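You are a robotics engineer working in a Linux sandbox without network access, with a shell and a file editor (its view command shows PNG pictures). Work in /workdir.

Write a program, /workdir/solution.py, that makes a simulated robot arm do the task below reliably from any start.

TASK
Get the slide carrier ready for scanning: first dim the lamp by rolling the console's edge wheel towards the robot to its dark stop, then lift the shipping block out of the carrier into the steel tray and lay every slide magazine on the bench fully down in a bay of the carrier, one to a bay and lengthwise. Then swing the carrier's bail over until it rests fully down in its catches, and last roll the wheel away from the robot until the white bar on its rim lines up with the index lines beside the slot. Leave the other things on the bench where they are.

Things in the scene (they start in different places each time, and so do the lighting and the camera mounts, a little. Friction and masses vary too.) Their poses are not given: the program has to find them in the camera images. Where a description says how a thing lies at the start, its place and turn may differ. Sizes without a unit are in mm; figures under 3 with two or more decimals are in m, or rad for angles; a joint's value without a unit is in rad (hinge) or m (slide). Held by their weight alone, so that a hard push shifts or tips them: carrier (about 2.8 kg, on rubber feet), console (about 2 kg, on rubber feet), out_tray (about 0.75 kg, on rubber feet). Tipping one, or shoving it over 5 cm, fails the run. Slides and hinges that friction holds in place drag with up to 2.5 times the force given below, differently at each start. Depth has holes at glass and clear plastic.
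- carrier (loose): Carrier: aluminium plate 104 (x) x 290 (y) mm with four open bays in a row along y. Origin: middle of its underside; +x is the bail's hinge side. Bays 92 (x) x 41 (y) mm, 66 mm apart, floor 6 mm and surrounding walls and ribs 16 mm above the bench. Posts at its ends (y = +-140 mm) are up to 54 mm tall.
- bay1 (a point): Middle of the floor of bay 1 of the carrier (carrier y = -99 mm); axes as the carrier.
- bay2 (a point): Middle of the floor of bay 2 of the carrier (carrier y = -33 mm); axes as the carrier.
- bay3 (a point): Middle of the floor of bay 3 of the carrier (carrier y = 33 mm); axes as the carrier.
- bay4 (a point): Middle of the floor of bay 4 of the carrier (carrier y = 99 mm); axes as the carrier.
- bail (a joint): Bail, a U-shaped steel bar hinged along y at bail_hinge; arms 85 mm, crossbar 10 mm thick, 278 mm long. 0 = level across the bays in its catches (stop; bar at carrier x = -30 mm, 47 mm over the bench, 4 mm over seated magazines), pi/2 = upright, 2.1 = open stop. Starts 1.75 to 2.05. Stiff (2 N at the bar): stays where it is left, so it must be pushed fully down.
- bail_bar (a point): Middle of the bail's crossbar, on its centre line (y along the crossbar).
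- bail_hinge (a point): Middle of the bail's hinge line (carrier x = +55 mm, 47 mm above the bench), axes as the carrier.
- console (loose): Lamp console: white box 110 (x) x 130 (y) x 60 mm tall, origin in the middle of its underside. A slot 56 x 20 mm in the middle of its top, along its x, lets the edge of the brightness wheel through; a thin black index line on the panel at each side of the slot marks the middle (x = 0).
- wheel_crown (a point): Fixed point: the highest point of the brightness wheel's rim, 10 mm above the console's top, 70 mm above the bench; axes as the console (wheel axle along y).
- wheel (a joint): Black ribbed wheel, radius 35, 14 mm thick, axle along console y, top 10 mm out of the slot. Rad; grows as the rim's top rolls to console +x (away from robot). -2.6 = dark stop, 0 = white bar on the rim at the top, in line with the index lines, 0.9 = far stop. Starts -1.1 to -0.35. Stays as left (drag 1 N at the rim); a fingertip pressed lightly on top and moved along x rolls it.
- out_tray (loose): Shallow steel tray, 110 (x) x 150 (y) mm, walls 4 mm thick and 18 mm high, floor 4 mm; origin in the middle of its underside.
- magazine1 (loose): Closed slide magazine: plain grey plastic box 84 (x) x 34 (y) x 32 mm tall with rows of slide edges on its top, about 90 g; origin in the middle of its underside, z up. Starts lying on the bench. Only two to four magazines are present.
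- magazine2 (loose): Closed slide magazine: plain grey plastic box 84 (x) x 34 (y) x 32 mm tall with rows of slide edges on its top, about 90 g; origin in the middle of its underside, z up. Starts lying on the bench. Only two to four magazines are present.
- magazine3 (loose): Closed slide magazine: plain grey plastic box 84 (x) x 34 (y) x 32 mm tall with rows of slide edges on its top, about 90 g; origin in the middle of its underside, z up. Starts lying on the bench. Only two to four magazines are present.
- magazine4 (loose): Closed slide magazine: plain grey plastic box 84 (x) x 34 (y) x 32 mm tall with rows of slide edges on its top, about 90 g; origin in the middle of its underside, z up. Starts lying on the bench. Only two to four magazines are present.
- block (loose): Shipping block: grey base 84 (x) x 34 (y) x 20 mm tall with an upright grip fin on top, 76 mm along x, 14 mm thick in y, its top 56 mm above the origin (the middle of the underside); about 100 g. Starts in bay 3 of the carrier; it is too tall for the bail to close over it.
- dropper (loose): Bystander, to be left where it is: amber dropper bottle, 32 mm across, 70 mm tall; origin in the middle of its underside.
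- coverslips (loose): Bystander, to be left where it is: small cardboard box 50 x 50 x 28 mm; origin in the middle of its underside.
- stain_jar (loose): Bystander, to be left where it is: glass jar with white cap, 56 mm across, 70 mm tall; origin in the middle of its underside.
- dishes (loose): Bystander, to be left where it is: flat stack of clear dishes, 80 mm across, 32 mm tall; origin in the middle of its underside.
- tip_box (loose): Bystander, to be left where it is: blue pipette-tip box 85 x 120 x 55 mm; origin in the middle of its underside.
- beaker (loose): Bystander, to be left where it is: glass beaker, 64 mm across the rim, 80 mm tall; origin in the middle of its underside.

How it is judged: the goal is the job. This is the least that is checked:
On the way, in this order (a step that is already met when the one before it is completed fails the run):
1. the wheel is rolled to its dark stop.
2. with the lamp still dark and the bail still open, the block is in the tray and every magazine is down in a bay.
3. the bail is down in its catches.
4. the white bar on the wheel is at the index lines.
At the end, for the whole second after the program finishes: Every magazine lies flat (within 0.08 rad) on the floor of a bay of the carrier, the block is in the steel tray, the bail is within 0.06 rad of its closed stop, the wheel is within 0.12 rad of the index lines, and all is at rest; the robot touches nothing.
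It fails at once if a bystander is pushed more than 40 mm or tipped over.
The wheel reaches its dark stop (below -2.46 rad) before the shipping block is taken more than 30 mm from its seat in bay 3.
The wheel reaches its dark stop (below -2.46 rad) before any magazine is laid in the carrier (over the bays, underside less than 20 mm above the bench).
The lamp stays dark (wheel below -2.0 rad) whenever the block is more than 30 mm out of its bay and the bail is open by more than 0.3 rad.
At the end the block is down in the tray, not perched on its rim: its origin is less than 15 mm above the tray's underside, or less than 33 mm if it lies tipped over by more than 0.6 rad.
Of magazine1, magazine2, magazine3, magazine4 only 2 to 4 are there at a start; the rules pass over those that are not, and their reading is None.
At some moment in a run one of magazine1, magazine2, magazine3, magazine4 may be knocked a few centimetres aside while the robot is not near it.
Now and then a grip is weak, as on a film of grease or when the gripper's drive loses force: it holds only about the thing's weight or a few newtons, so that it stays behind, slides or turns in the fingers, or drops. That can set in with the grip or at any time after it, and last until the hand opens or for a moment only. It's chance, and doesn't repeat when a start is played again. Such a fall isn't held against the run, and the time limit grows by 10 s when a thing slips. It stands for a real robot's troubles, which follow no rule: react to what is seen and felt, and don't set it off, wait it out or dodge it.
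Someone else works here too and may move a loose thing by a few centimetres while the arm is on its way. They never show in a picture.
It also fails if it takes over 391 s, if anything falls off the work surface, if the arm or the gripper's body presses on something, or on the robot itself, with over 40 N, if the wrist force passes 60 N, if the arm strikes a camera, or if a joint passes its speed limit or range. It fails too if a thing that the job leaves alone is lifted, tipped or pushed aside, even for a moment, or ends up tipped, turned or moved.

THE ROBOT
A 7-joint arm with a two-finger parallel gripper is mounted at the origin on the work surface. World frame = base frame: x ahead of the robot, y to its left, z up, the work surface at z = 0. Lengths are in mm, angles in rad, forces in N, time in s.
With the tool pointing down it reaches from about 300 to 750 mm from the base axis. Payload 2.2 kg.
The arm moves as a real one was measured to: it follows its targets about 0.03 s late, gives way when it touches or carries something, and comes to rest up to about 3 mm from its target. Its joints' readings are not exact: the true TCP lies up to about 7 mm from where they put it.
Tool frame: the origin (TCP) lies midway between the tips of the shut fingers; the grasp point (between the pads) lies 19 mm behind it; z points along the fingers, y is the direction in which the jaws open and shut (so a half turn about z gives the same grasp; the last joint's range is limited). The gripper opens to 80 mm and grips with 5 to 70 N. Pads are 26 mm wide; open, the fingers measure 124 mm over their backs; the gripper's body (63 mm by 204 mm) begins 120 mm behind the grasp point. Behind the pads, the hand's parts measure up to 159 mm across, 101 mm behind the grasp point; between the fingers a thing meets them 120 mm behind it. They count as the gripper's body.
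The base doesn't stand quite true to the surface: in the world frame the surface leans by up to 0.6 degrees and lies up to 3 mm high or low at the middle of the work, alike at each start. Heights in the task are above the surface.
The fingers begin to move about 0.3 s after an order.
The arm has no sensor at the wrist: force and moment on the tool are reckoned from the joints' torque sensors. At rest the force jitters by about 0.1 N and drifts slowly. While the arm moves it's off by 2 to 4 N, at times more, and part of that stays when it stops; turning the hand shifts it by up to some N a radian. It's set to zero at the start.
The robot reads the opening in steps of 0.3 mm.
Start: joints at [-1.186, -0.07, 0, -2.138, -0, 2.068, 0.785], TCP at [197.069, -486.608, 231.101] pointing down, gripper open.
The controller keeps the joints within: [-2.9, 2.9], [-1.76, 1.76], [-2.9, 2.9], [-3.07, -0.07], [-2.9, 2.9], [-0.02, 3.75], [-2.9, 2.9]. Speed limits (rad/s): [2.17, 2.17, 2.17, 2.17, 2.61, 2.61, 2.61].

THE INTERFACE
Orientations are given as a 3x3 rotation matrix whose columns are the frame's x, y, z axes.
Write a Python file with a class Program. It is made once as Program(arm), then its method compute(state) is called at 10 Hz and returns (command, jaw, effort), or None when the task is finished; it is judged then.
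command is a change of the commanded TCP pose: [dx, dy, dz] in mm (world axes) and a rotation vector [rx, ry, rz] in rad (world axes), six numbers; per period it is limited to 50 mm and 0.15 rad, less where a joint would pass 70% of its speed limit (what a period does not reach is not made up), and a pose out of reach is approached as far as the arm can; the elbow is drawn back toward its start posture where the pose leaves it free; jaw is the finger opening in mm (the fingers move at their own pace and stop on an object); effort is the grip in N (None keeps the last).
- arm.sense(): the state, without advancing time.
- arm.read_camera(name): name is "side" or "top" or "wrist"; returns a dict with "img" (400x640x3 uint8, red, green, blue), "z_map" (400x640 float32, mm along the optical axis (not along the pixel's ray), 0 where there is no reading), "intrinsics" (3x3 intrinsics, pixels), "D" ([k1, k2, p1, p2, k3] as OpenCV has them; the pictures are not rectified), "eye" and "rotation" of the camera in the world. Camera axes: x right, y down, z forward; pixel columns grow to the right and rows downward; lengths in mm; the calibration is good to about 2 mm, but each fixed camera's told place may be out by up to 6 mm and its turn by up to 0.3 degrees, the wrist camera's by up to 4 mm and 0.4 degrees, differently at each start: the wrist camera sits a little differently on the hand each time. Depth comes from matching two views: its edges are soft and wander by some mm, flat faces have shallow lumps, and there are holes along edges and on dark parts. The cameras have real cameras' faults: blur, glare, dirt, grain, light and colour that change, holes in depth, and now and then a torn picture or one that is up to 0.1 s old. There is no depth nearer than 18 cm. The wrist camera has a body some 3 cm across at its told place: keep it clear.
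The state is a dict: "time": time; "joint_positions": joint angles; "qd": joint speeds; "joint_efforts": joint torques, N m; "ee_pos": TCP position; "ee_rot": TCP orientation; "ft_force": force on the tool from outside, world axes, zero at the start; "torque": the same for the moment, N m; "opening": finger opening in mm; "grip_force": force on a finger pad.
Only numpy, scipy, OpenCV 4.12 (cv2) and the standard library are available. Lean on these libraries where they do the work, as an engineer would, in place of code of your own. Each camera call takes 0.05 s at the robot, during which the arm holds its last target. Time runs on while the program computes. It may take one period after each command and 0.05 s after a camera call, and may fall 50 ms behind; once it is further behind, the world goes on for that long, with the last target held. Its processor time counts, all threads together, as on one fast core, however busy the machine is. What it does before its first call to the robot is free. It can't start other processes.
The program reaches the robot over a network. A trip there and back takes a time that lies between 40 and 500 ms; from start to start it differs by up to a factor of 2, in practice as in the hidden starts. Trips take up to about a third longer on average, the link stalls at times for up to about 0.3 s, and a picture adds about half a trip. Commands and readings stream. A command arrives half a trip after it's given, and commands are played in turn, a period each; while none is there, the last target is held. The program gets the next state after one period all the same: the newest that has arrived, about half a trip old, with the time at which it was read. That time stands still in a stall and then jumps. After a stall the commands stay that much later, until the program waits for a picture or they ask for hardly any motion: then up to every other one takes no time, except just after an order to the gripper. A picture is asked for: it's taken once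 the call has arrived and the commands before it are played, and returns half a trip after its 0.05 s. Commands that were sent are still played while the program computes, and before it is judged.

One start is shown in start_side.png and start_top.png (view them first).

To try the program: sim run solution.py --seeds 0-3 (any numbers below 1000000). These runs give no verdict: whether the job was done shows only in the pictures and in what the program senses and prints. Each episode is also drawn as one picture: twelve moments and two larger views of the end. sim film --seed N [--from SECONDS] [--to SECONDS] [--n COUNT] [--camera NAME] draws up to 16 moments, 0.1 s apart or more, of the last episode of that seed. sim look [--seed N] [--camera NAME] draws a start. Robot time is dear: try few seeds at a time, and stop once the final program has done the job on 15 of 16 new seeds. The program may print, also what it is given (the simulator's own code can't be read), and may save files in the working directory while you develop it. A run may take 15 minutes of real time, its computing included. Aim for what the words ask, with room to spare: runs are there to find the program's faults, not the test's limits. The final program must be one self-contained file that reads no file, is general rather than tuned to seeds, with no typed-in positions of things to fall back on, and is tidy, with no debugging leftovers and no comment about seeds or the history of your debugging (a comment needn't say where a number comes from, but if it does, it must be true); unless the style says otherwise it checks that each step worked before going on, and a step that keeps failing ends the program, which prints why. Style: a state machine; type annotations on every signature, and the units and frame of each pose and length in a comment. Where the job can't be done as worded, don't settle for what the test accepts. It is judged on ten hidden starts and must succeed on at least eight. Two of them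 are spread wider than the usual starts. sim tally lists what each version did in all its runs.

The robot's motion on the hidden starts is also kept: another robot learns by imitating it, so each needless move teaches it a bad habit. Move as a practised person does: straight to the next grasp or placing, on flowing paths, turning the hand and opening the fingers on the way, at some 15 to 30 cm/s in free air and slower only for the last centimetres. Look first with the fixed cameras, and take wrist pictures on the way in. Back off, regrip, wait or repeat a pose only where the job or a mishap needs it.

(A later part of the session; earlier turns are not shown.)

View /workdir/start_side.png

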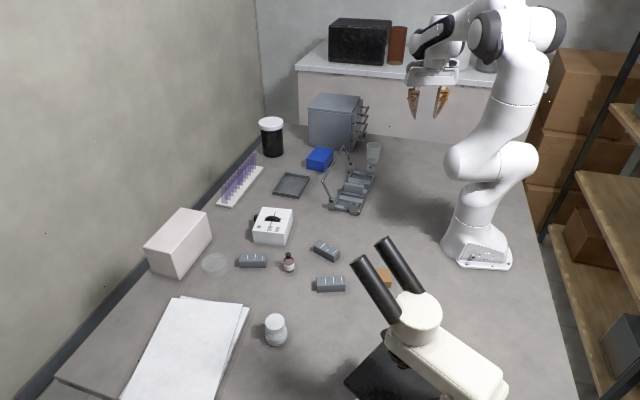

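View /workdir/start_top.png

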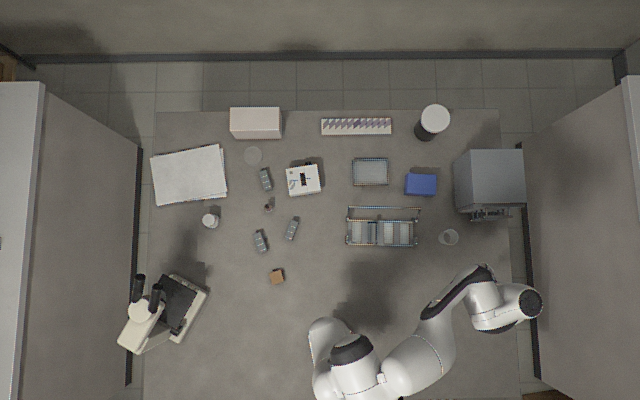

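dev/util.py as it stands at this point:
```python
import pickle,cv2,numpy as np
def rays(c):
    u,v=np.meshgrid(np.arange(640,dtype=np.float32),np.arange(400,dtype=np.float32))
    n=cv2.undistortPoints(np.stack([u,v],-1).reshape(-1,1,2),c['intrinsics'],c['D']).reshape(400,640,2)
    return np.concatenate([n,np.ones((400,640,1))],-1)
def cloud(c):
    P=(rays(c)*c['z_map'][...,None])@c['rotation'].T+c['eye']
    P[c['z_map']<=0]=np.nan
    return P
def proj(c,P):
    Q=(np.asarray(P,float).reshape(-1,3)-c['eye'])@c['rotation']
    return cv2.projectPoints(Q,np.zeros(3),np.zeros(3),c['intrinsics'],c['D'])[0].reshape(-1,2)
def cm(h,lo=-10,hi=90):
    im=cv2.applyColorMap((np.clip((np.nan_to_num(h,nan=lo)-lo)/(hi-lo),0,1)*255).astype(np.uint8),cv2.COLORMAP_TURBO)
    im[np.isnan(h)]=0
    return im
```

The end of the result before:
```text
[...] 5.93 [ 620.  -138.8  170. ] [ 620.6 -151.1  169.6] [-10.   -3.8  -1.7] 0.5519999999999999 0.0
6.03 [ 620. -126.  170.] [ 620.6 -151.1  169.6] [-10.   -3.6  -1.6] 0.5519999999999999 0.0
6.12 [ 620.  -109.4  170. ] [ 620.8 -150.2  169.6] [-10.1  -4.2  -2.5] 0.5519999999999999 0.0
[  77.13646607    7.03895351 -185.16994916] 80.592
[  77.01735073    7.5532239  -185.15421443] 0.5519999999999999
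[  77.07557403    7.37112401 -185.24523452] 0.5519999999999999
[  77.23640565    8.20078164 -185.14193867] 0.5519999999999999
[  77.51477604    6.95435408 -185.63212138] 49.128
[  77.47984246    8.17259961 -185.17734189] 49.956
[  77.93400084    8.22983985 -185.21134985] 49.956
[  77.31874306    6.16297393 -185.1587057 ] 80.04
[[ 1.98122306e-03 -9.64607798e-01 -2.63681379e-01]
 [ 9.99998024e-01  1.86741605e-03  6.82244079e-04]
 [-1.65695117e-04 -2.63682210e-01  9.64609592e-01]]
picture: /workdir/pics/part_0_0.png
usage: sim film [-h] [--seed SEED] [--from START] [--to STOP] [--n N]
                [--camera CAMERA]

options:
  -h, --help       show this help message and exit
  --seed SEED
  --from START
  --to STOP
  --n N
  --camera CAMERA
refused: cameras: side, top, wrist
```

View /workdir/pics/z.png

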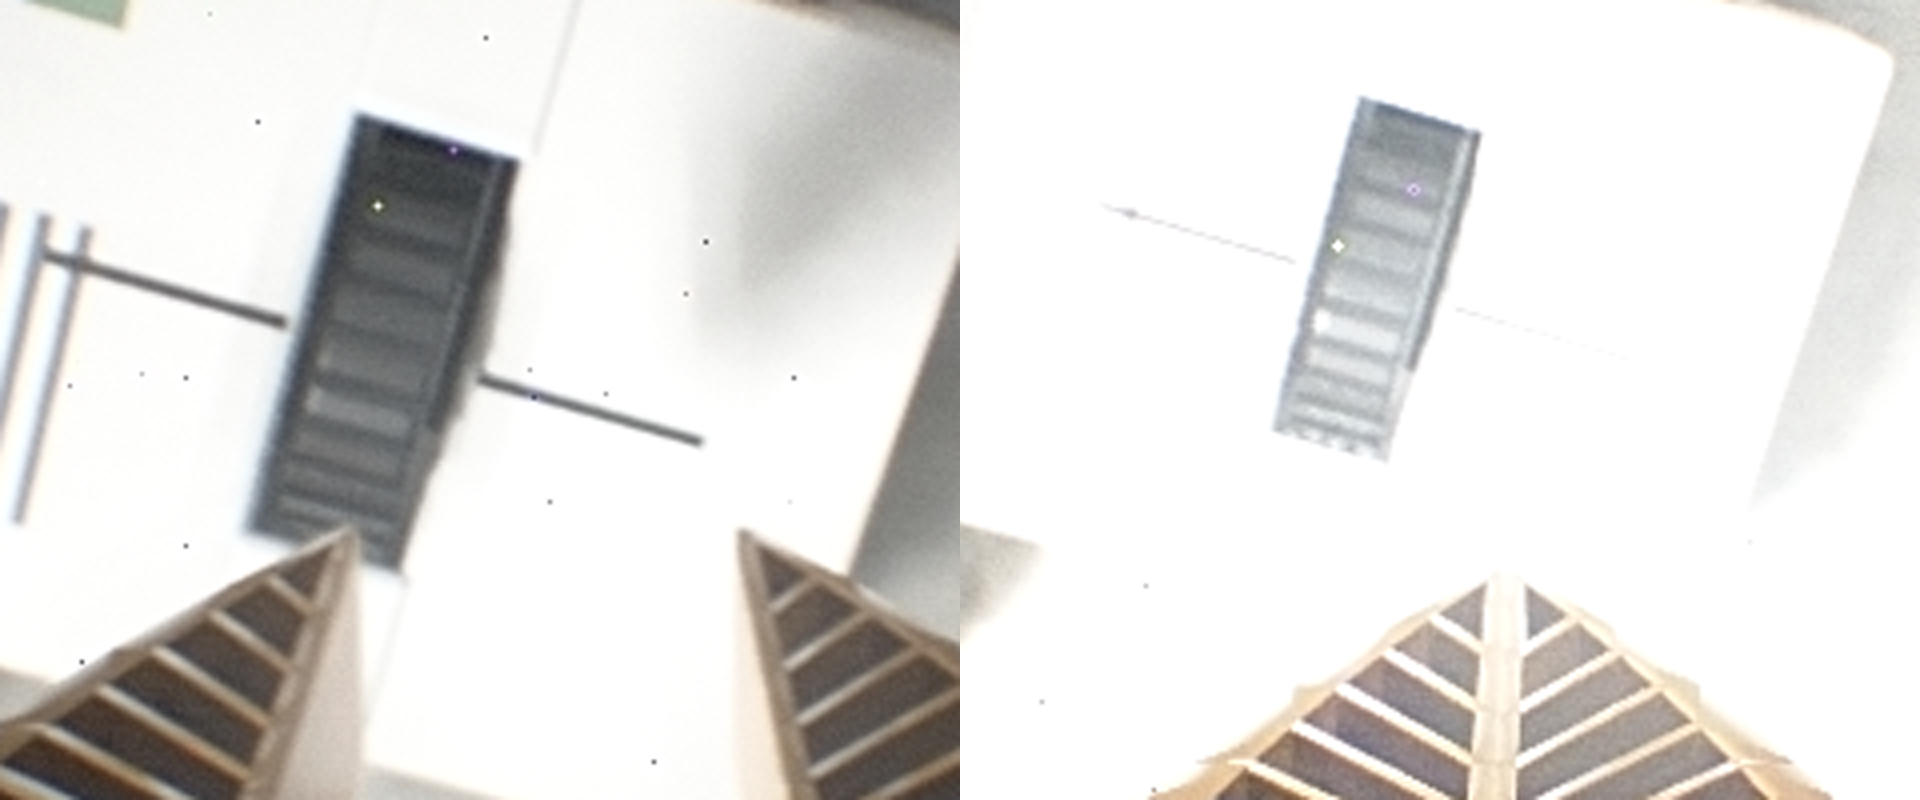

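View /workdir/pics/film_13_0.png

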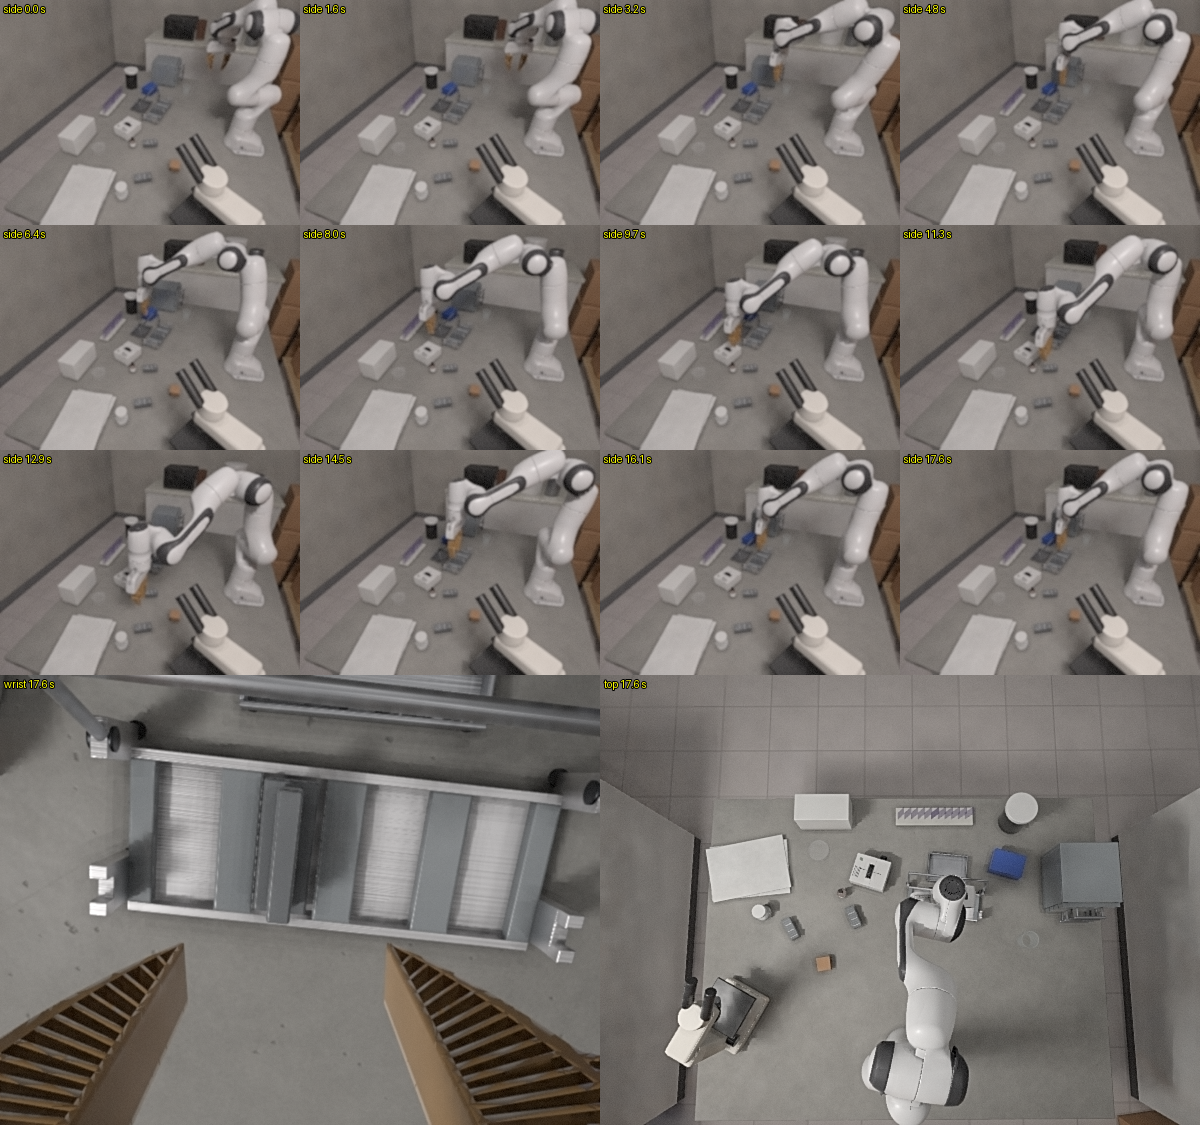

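```bash
cd /workdir; cat > dev/s5.py <<'EOF'
import sys; sys.path.insert(0,'dev')
from util import *
ims=[];zs=[]
for k in range(12):
    d=pickle.load(open(f'data/start{k}.pkl','rb')); c=d['wrist']; s=d['state']
    im=c['img'][...,::-1].copy(); z=cm(np.where(c['z_map']>0,c['z_map'],np.nan),175,215)
    for x in(-13,13):
        for y in (-40,40):
            for zz in (0,-40):
                u=proj(c,s['ee_pos']+s['ee_rot']@[x,y,zz])[0]
                for i in (im,z): cv2.circle(i,tuple(int(round(a)) for a in u),1,(0,255,0),-1)
    ims.append(np.vstack([im[190:],z[190:330]]))
    P=cloud(c); h=P[:180,150:,2]; print(k,np.nanmedian(h),np.nanstd(h))
cv2.imwrite('pics/f.png',np.vstack([np.hstack(ims[i*3:i*3+3]) for i in range(4)]))
EOF
python3 dev/s5.py
```

View /workdir/pics/f.png

```text
0 3.2534553480456907 0.8762800571897877
1 2.954839027931257 0.9415890950198726
2 4.457151241509791 1.029425903018263
3 3.947271267659886 1.393698551100097
4 3.5077088323242833 1.0326226862702
5 5.398687799852723 0.9815550084870045
6 1.9360173843500945 1.1910867141694903
7 5.13788182299507 1.2301073236356637
8 4.238257585660705 1.413601024377552
9 6.7162708128710165 1.205284974777902
10 2.408574711539785 0.9308798341961192
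11 2.732725229693756 1.622171125804402
```

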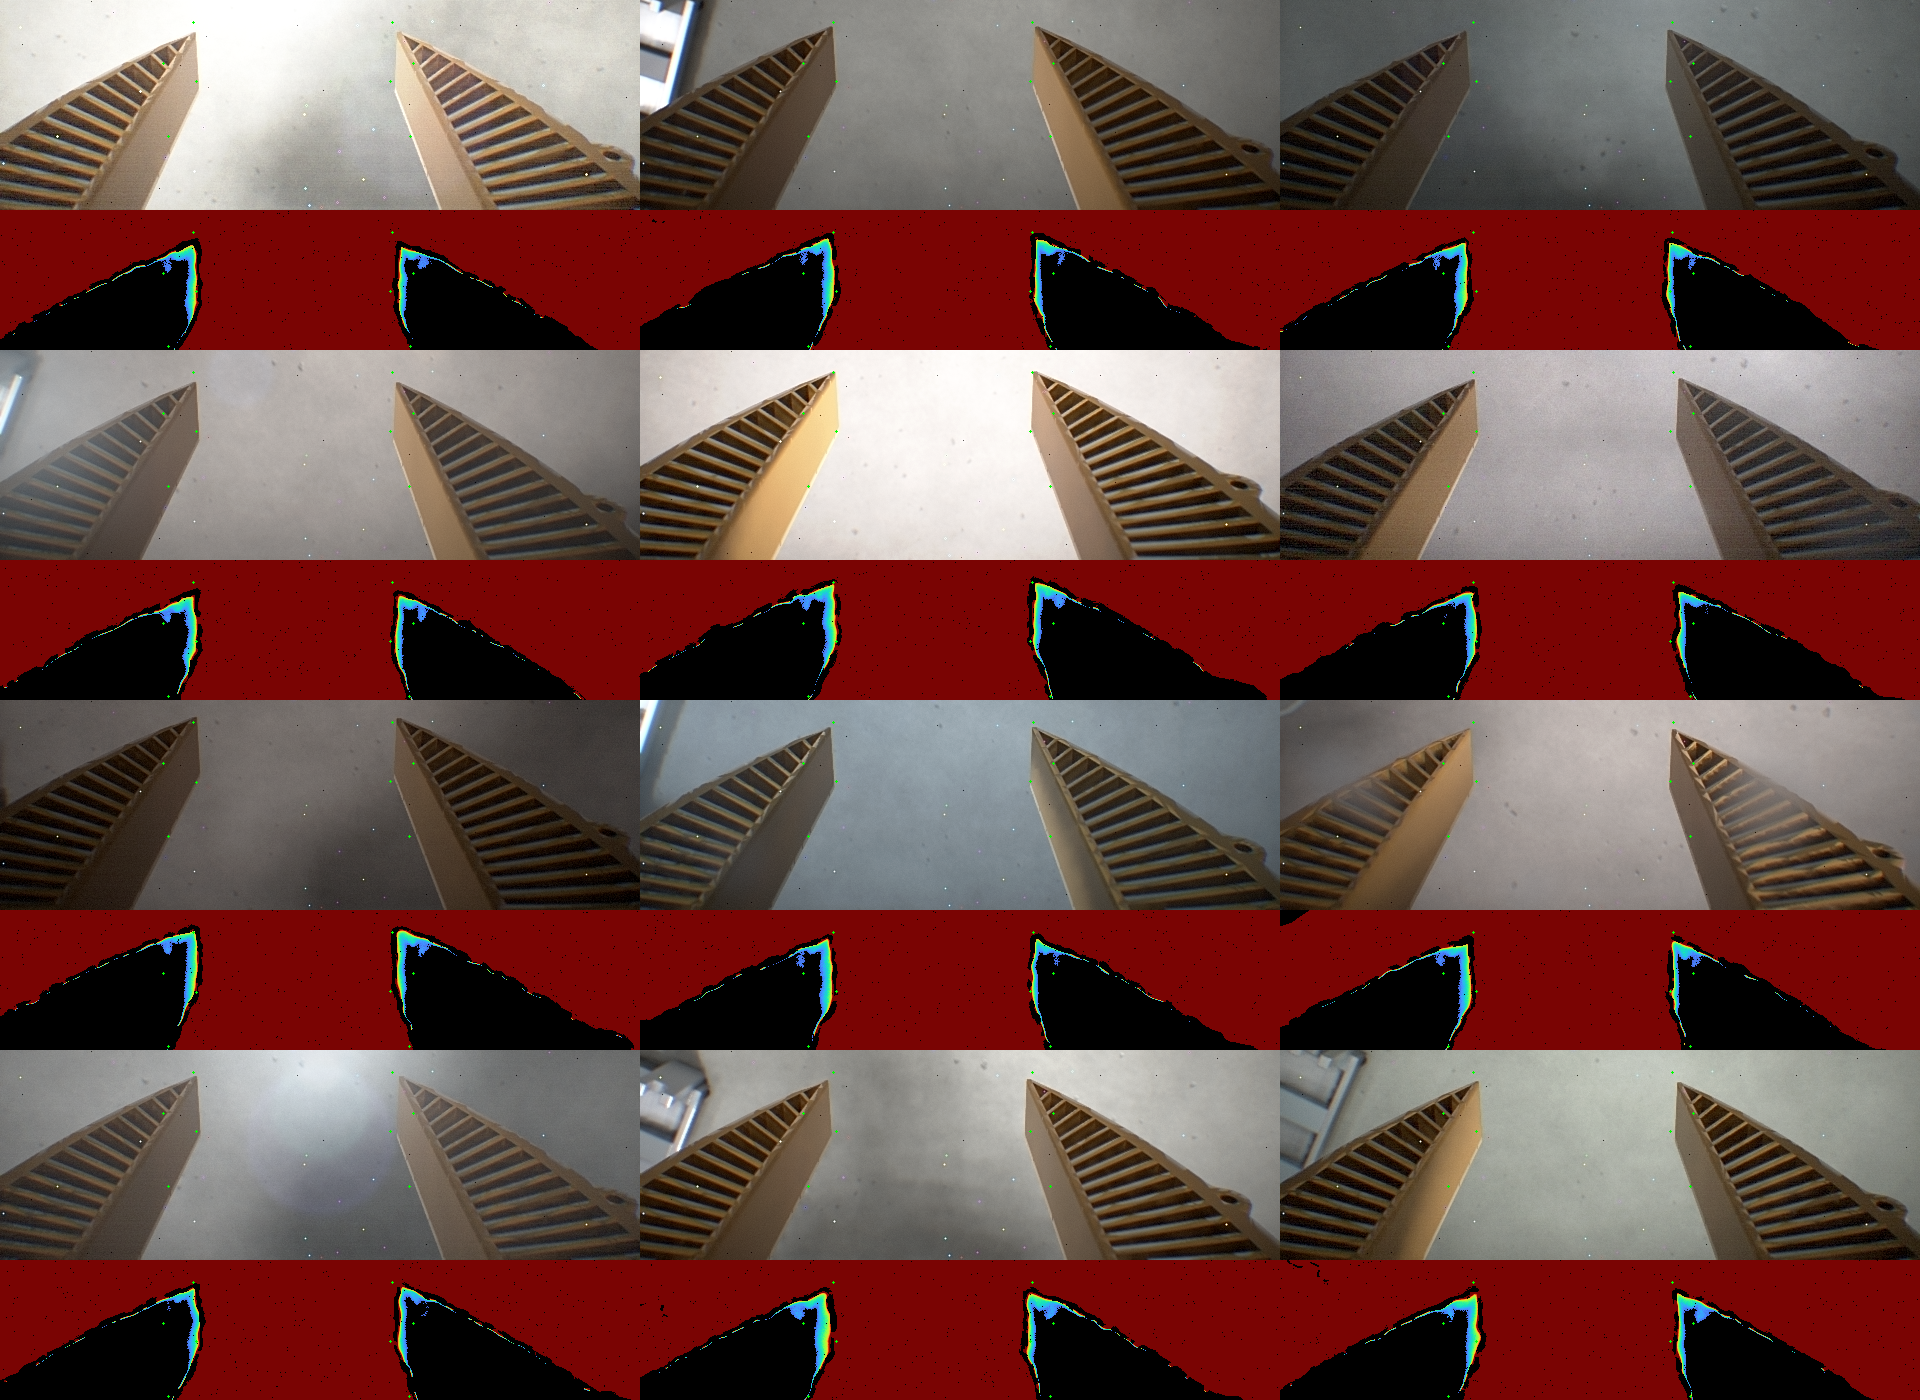

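```bash
cd /workdir; cat > dev/s6.py <<'EOF'
import sys; sys.path.insert(0,'dev')
from util import *
from scipy import ndimage as ni
from scipy.optimize import least_squares
np.set_printoptions(precision=2,suppress=True,linewidth=200)
def model(g,half):
    xw,xt,slope,z0,y0=g
    E=[]
    for s in (-1,1):
        d=np.linspace(6,50,20)
        E.append((np.c_[np.linspace(-9,9,12),np.full(12,s*half),np.full(12,z0)]))
        E.append((np.c_[np.full(20,-xw),np.full(20,s*half),-d]))
        d=np.linspace(4,45,20)
        E.append((np.c_[np.full(20,xw),s*(half+y0+slope*d),-d]))
    return E
obs=[];vis=[]
for k in range(12):
    d=pickle.load(open(f'data/start{k}.pkl','rb')); c=d['wrist']; s=d['state']
    im=cv2.GaussianBlur(cv2.medianBlur(c['img'],3).astype(np.float32),(0,0),1)
    o=(im[...,0]-im[...,2])/(im.sum(-1)+30)
    E=model((13,13,0.3,0,1),40)
    O=[]
    v=c['img'][...,::-1].copy()
    for i,e in enumerate(E):
        u=proj(c,s['ee_pos']+e@s['ee_rot'].T); t=u[-1]-u[0]; n=np.array([-t[1],t[0]])/np.linalg.norm(t)
        cen=proj(c,s['ee_pos']+s['ee_rot']@[5,np.sign(e[0,1])*42,-25])[0]
        if n@(cen-u.mean(0))>0: n=-n
        r=np.arange(-22,22,.25); q=u[:,None]+r[None,:,None]*n
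        prof=np.stack([ni.map_coordinates(im[...,j],[q[...,1],q[...,0]],order=1) for j in range(3)],-1)
        dev=np.linalg.norm(prof-prof[:,-12:].mean(1,keepdims=True),axis=-1)
        pts=[]
        for j in range(len(u)):
            a=np.nonzero(dev[j]>max(14,.2*dev[j].max()))[0]
            a=a[-1] if len(a) else 88
            g=np.abs(np.gradient(dev[j])); lo=max(a-12,0); a=lo+np.argmax(g[lo:a+6])
            pts.append(q[j,a]); cv2.circle(v,tuple(int(round(x)) for x in q[j,a]),0,(0,255,0),-1)
        O.append((np.array(pts),n))
    obs.append((c,s,O)); vis.append(v[190:,80:540])
cv2.imwrite('pics/f.png',np.vstack([np.hstack(vis[i*3:i*3+3]) for i in range(4)]))
def res(p):
    E=model(p[:5],40); R=[]
    for k,(c,s,O) in enumerate(obs):
        t=p[5+3*k:8+3*k]
        for e,(pts,n) in zip(E,O):
            u=proj(c,s['ee_pos']+(e-t)@s['ee_rot'].T); R.append((u-pts)@n)
    return np.r_[np.concatenate(R),p[5:]*.3]
r=least_squares(res,np.r_[13,13,.3,0,1,np.zeros(36)],loss='soft_l1')
print(r.x[:5]); print(r.x[5:].reshape(-1,3)); print(np.median(np.abs(r.fun)))
print(r.fun[:-36].reshape(12,-1).mean(0))
for k,(c,s,O) in enumerate(obs): print(np.nanmedian(cloud(c)[:180,150:,2]).round(1),r.x[7+3*k].round(1))
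EOF
python3 dev/s6.py
```

View /workdir/pics/f.png

```text
[ 12.71 -95.42   0.48  -0.7   -0.08]
[[ 3.31 -1.07  0.76]
 [ 0.49 -0.35  1.74]
 [ 2.19  2.08  1.03]
 [ 3.31 -1.11  0.11]
 [-0.63 -0.49 -2.33]
 [ 0.54 -1.45  3.98]
 [-2.25 -1.11 -1.85]
 [ 1.18  0.54  1.01]
 [ 1.8   0.88  0.47]
 [ 1.49 -1.23 -3.1 ]
 [ 4.09  1.18 -8.05]
 [ 3.91 -1.85 -1.44]]
0.5576846348141107
[-1.69 -1.52 -1.1  -0.89 -0.39 -0.82 -1.65 -0.15  0.79  0.88  0.61 -0.37  0.84  0.76 -0.59  0.73  0.8   0.73  0.57  0.81 -0.26  0.71  0.68  0.99  0.23 -0.36 -0.72 -1.1  -0.93 -0.51 -0.81 -1.93  0.03
  0.5   0.84  0.65  0.47 -0.12 -0.46 -0.81 -1.27 -0.8  -0.38  0.26  0.11  0.67  0.28  0.11 -0.18  0.09  0.5   0.79 -1.14 -1.93 -1.04 -0.85 -1.41 -1.37 -1.73 -0.21  0.13  0.92 -0.48 -0.13 -0.53  0.22
  0.21  0.13  0.13 -0.03  0.16 -0.61 -0.75 -1.03  0.14  0.23 -0.1   0.01 -0.22  0.04  0.27  0.01  0.2   0.08 -1.23  0.39  0.59 -0.56  0.81  0.36 -0.45 -0.62 -1.22 -0.38 -0.44  0.45 -0.03  0.27  0.14
  0.07 -0.35 -0.13  0.34  1.3 ]
3.3 0.8
3.0 1.7
4.5 1.0
3.9 0.1
3.5 -2.3
5.4 4.0
1.9 -1.8
5.1 1.0
4.2 0.5
6.7 -3.1
2.4 -8.1
2.7 -1.4
```

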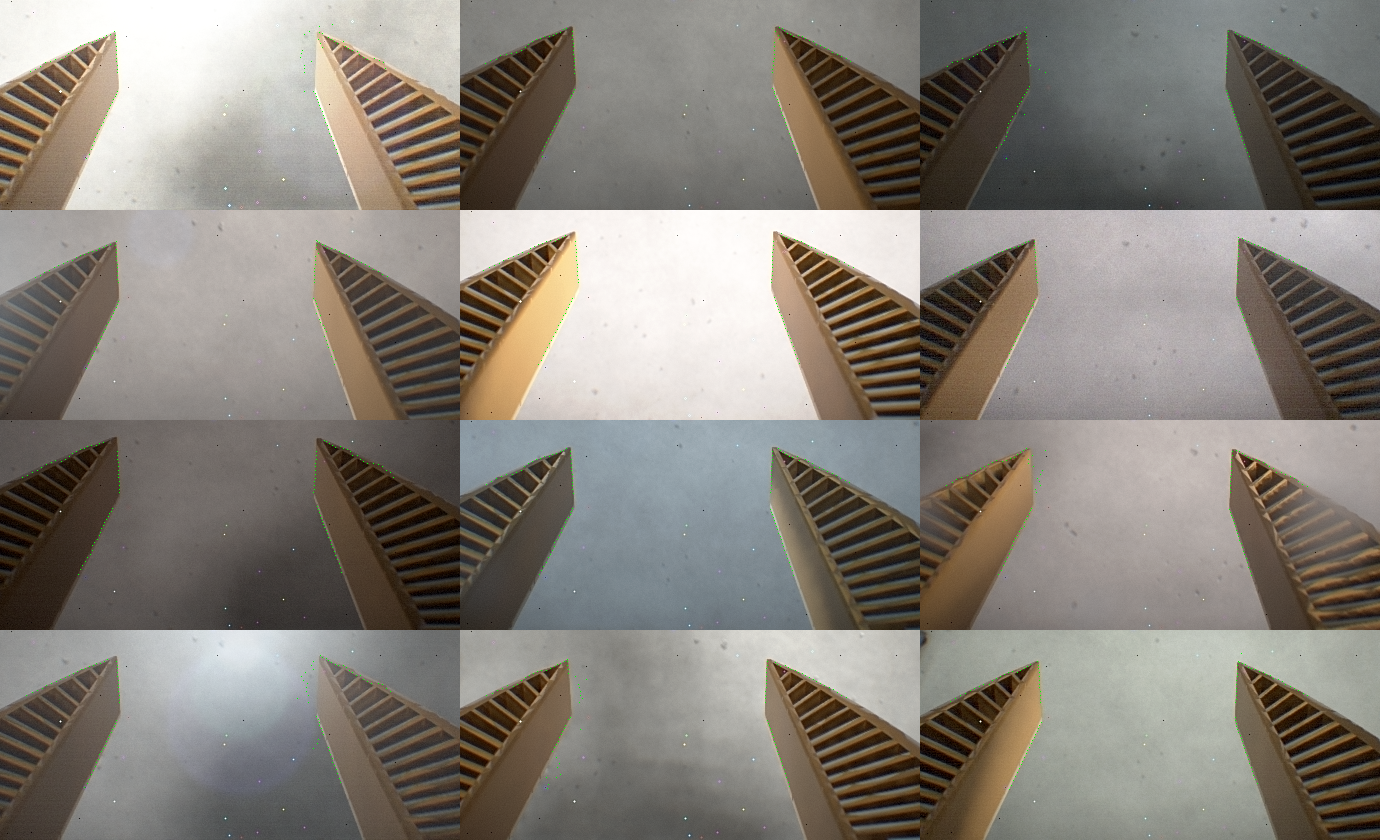

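```bash
cd /workdir; cat > dev/vis0.py <<'EOF'
from __future__ import annotations
from dataclasses import dataclass
from typing import *
import cv2
import numpy as np
from scipy import ndimage
Array = np.ndarray
cv2.setNumThreads(1)

def turn(yaw):
    return np.array([[np.cos(yaw), -np.sin(yaw)], [np.sin(yaw), np.cos(yaw)]])

class View:
    _maps = {}
    def __init__(self, shot, shift=np.zeros(3), tol=2.0):
        self.K = np.asarray(shot["intrinsics"], float)
        key = self.K.tobytes()
        if key not in View._maps:
            View._maps[key] = cv2.initUndistortRectifyMap(self.K, np.asarray(shot["D"],float), None, self.K, (640,400), cv2.CV_32FC1)
        mx,my = View._maps[key]
        self.img = cv2.remap(shot["img"], mx,my, cv2.INTER_LINEAR, borderMode=cv2.BORDER_REPLICATE)
        depth = cv2.remap(shot["z_map"], mx,my, cv2.INTER_NEAREST)
        self.rot = np.asarray(shot["rotation"], float)
        self.eye = np.asarray(shot["eye"], float) + shift
        A = (self.rot @ np.linalg.inv(self.K)).astype(np.float32)
        u = np.arange(640,dtype=np.float32)[None,:,None]; v=np.arange(400,dtype=np.float32)[:,None,None]
        self.rays = u*A[:,0]+v*A[:,1]+A[:,2]
        depth[depth<=0]=np.nan
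        self.points = self.rays*depth[...,None]+self.eye.astype(np.float32)
        p=self.points[::5,::5].reshape(-1,3)
        p=p[(np.abs(p[:,2])<25)&(np.hypot(p[:,0],p[:,1])<850)&(p[:,0]>100)]
        B=np.c_[p[:,:2],np.ones(len(p))]
        pl=np.array([0,0,np.percentile(p[:,2],30)])
        for t in (3,2,1.5,1,1):
            m=np.abs(p[:,2]-B@pl)<t*tol
            pl=np.linalg.lstsq(B[m],p[m,2],rcond=None)[0]
        self.plane=pl
        self.height=(self.points[...,2]-self.points[...,:2]@pl[:2].astype(np.float32)-np.float32(pl[2]))
    def homography(self, level):
        a,b,c=self.plane
        M=np.array([[1,0,0],[0,1,0],[a,b,c+level]])-np.outer(self.eye,[0,0,1])
        return self.K@self.rot.T@M
    def ortho(self,image,level,xy,yaw,size,cell,border=0):
        n=(np.asarray(size)/cell).astype(int)|1
        G=np.eye(3); G[:2,:2]=turn(yaw)*cell; G[:2,2]=xy-G[:2,:2]@(n//2)
        return cv2.warpPerspective(image,self.homography(level)@G,tuple(int(a) for a in n),flags=cv2.INTER_LINEAR|cv2.WARP_INVERSE_MAP,borderValue=border)
EOF
cat > dev/s7.py <<'EOF'
import sys; sys.path.insert(0,'dev')
from util import *
from vis0 import *
import time
d=pickle.load(open('data/survey0.pkl','rb'))
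W=[c for c in d['pics'] if c['name']=='wrist']
for c in W:
    t=time.time(); v=View(c); print(v.plane, v.plane@[*c['cp'][:2],1], time.time()-t)
v=View(W[7])
out=[]
for L in (16,50):
  for im in (cm(v.height,-5,65),v.img[...,::-1].copy()):
    o=v.ortho(im,L,np.array([540,-115.]),-0.12,(200,340),1/3)
    o=o.copy()
    for x in range(0,600,30): cv2.line(o,(x,0),(x,1020 if x%150==0 else 10),(255,255,255) if im.max() and x%150==0 else (0,0,0),1)
    for y in range(0,1020,30): cv2.line(o,(0,y),(600 if (y-510)%150==0 else 10,y),(0,0,0),1)
    out.append(o)
cv2.imwrite('pics/z.png',np.hstack(out))
out=[]
for k in [0,5,9,11]:
    d=pickle.load(open(f'data/start{k}.pkl','rb'))
    r=[]
    for n in ('top','side'):
        v=View(d[n],tol=5)
        r.append(cv2.rotate(v.ortho(v.img[...,::-1].copy(),16,np.array([600,-100.]),0,(400,700),1.5),cv2.ROTATE_90_COUNTERCLOCKWISE))
        r.append(cv2.rotate(v.ortho(cm(v.height,-10,40),16,np.array([600,-100.]),0,(400,700),1.5),cv2.ROTATE_90_COUNTERCLOCKWISE))
    out.append(np.hstack(r))
cv2.imwrite('pics/h.png',np.vstack(out))
EOF
python3 dev/s7.py
```

View /workdir/pics/z.png

View /workdir/pics/h.png

```text
[-6.57716490e-04  6.09198440e-04  3.67975684e+00] 3.254311697118436 0.014059782028198242
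[-6.63806911e-03 -1.00920172e-03  4.37020549e+00] 1.3353125714151992 0.012597084045410156
[-5.28276287e-03 -6.19863058e-05  5.24851109e+00] 1.9824960596066186 0.010826349258422852
[-4.58730074e-03 -1.51789471e-03  3.77548384e+00] 0.7643889575912346 0.010206460952758789
[-4.97777884e-03 -8.41392905e-04  4.12431604e+00] 0.9455399411424863 0.010441780090332031
[-4.44613020e-03 -2.44737017e-03  3.03900690e+00] 0.39540276830024235 0.0124664306640625
[-0.00334566 -0.00257359  2.25704703] -0.2599201555477779 0.010926485061645508
[-6.02240013e-03 -8.97435040e-04  4.58458334e+00] 1.672101134482884 0.011081457138061523
```

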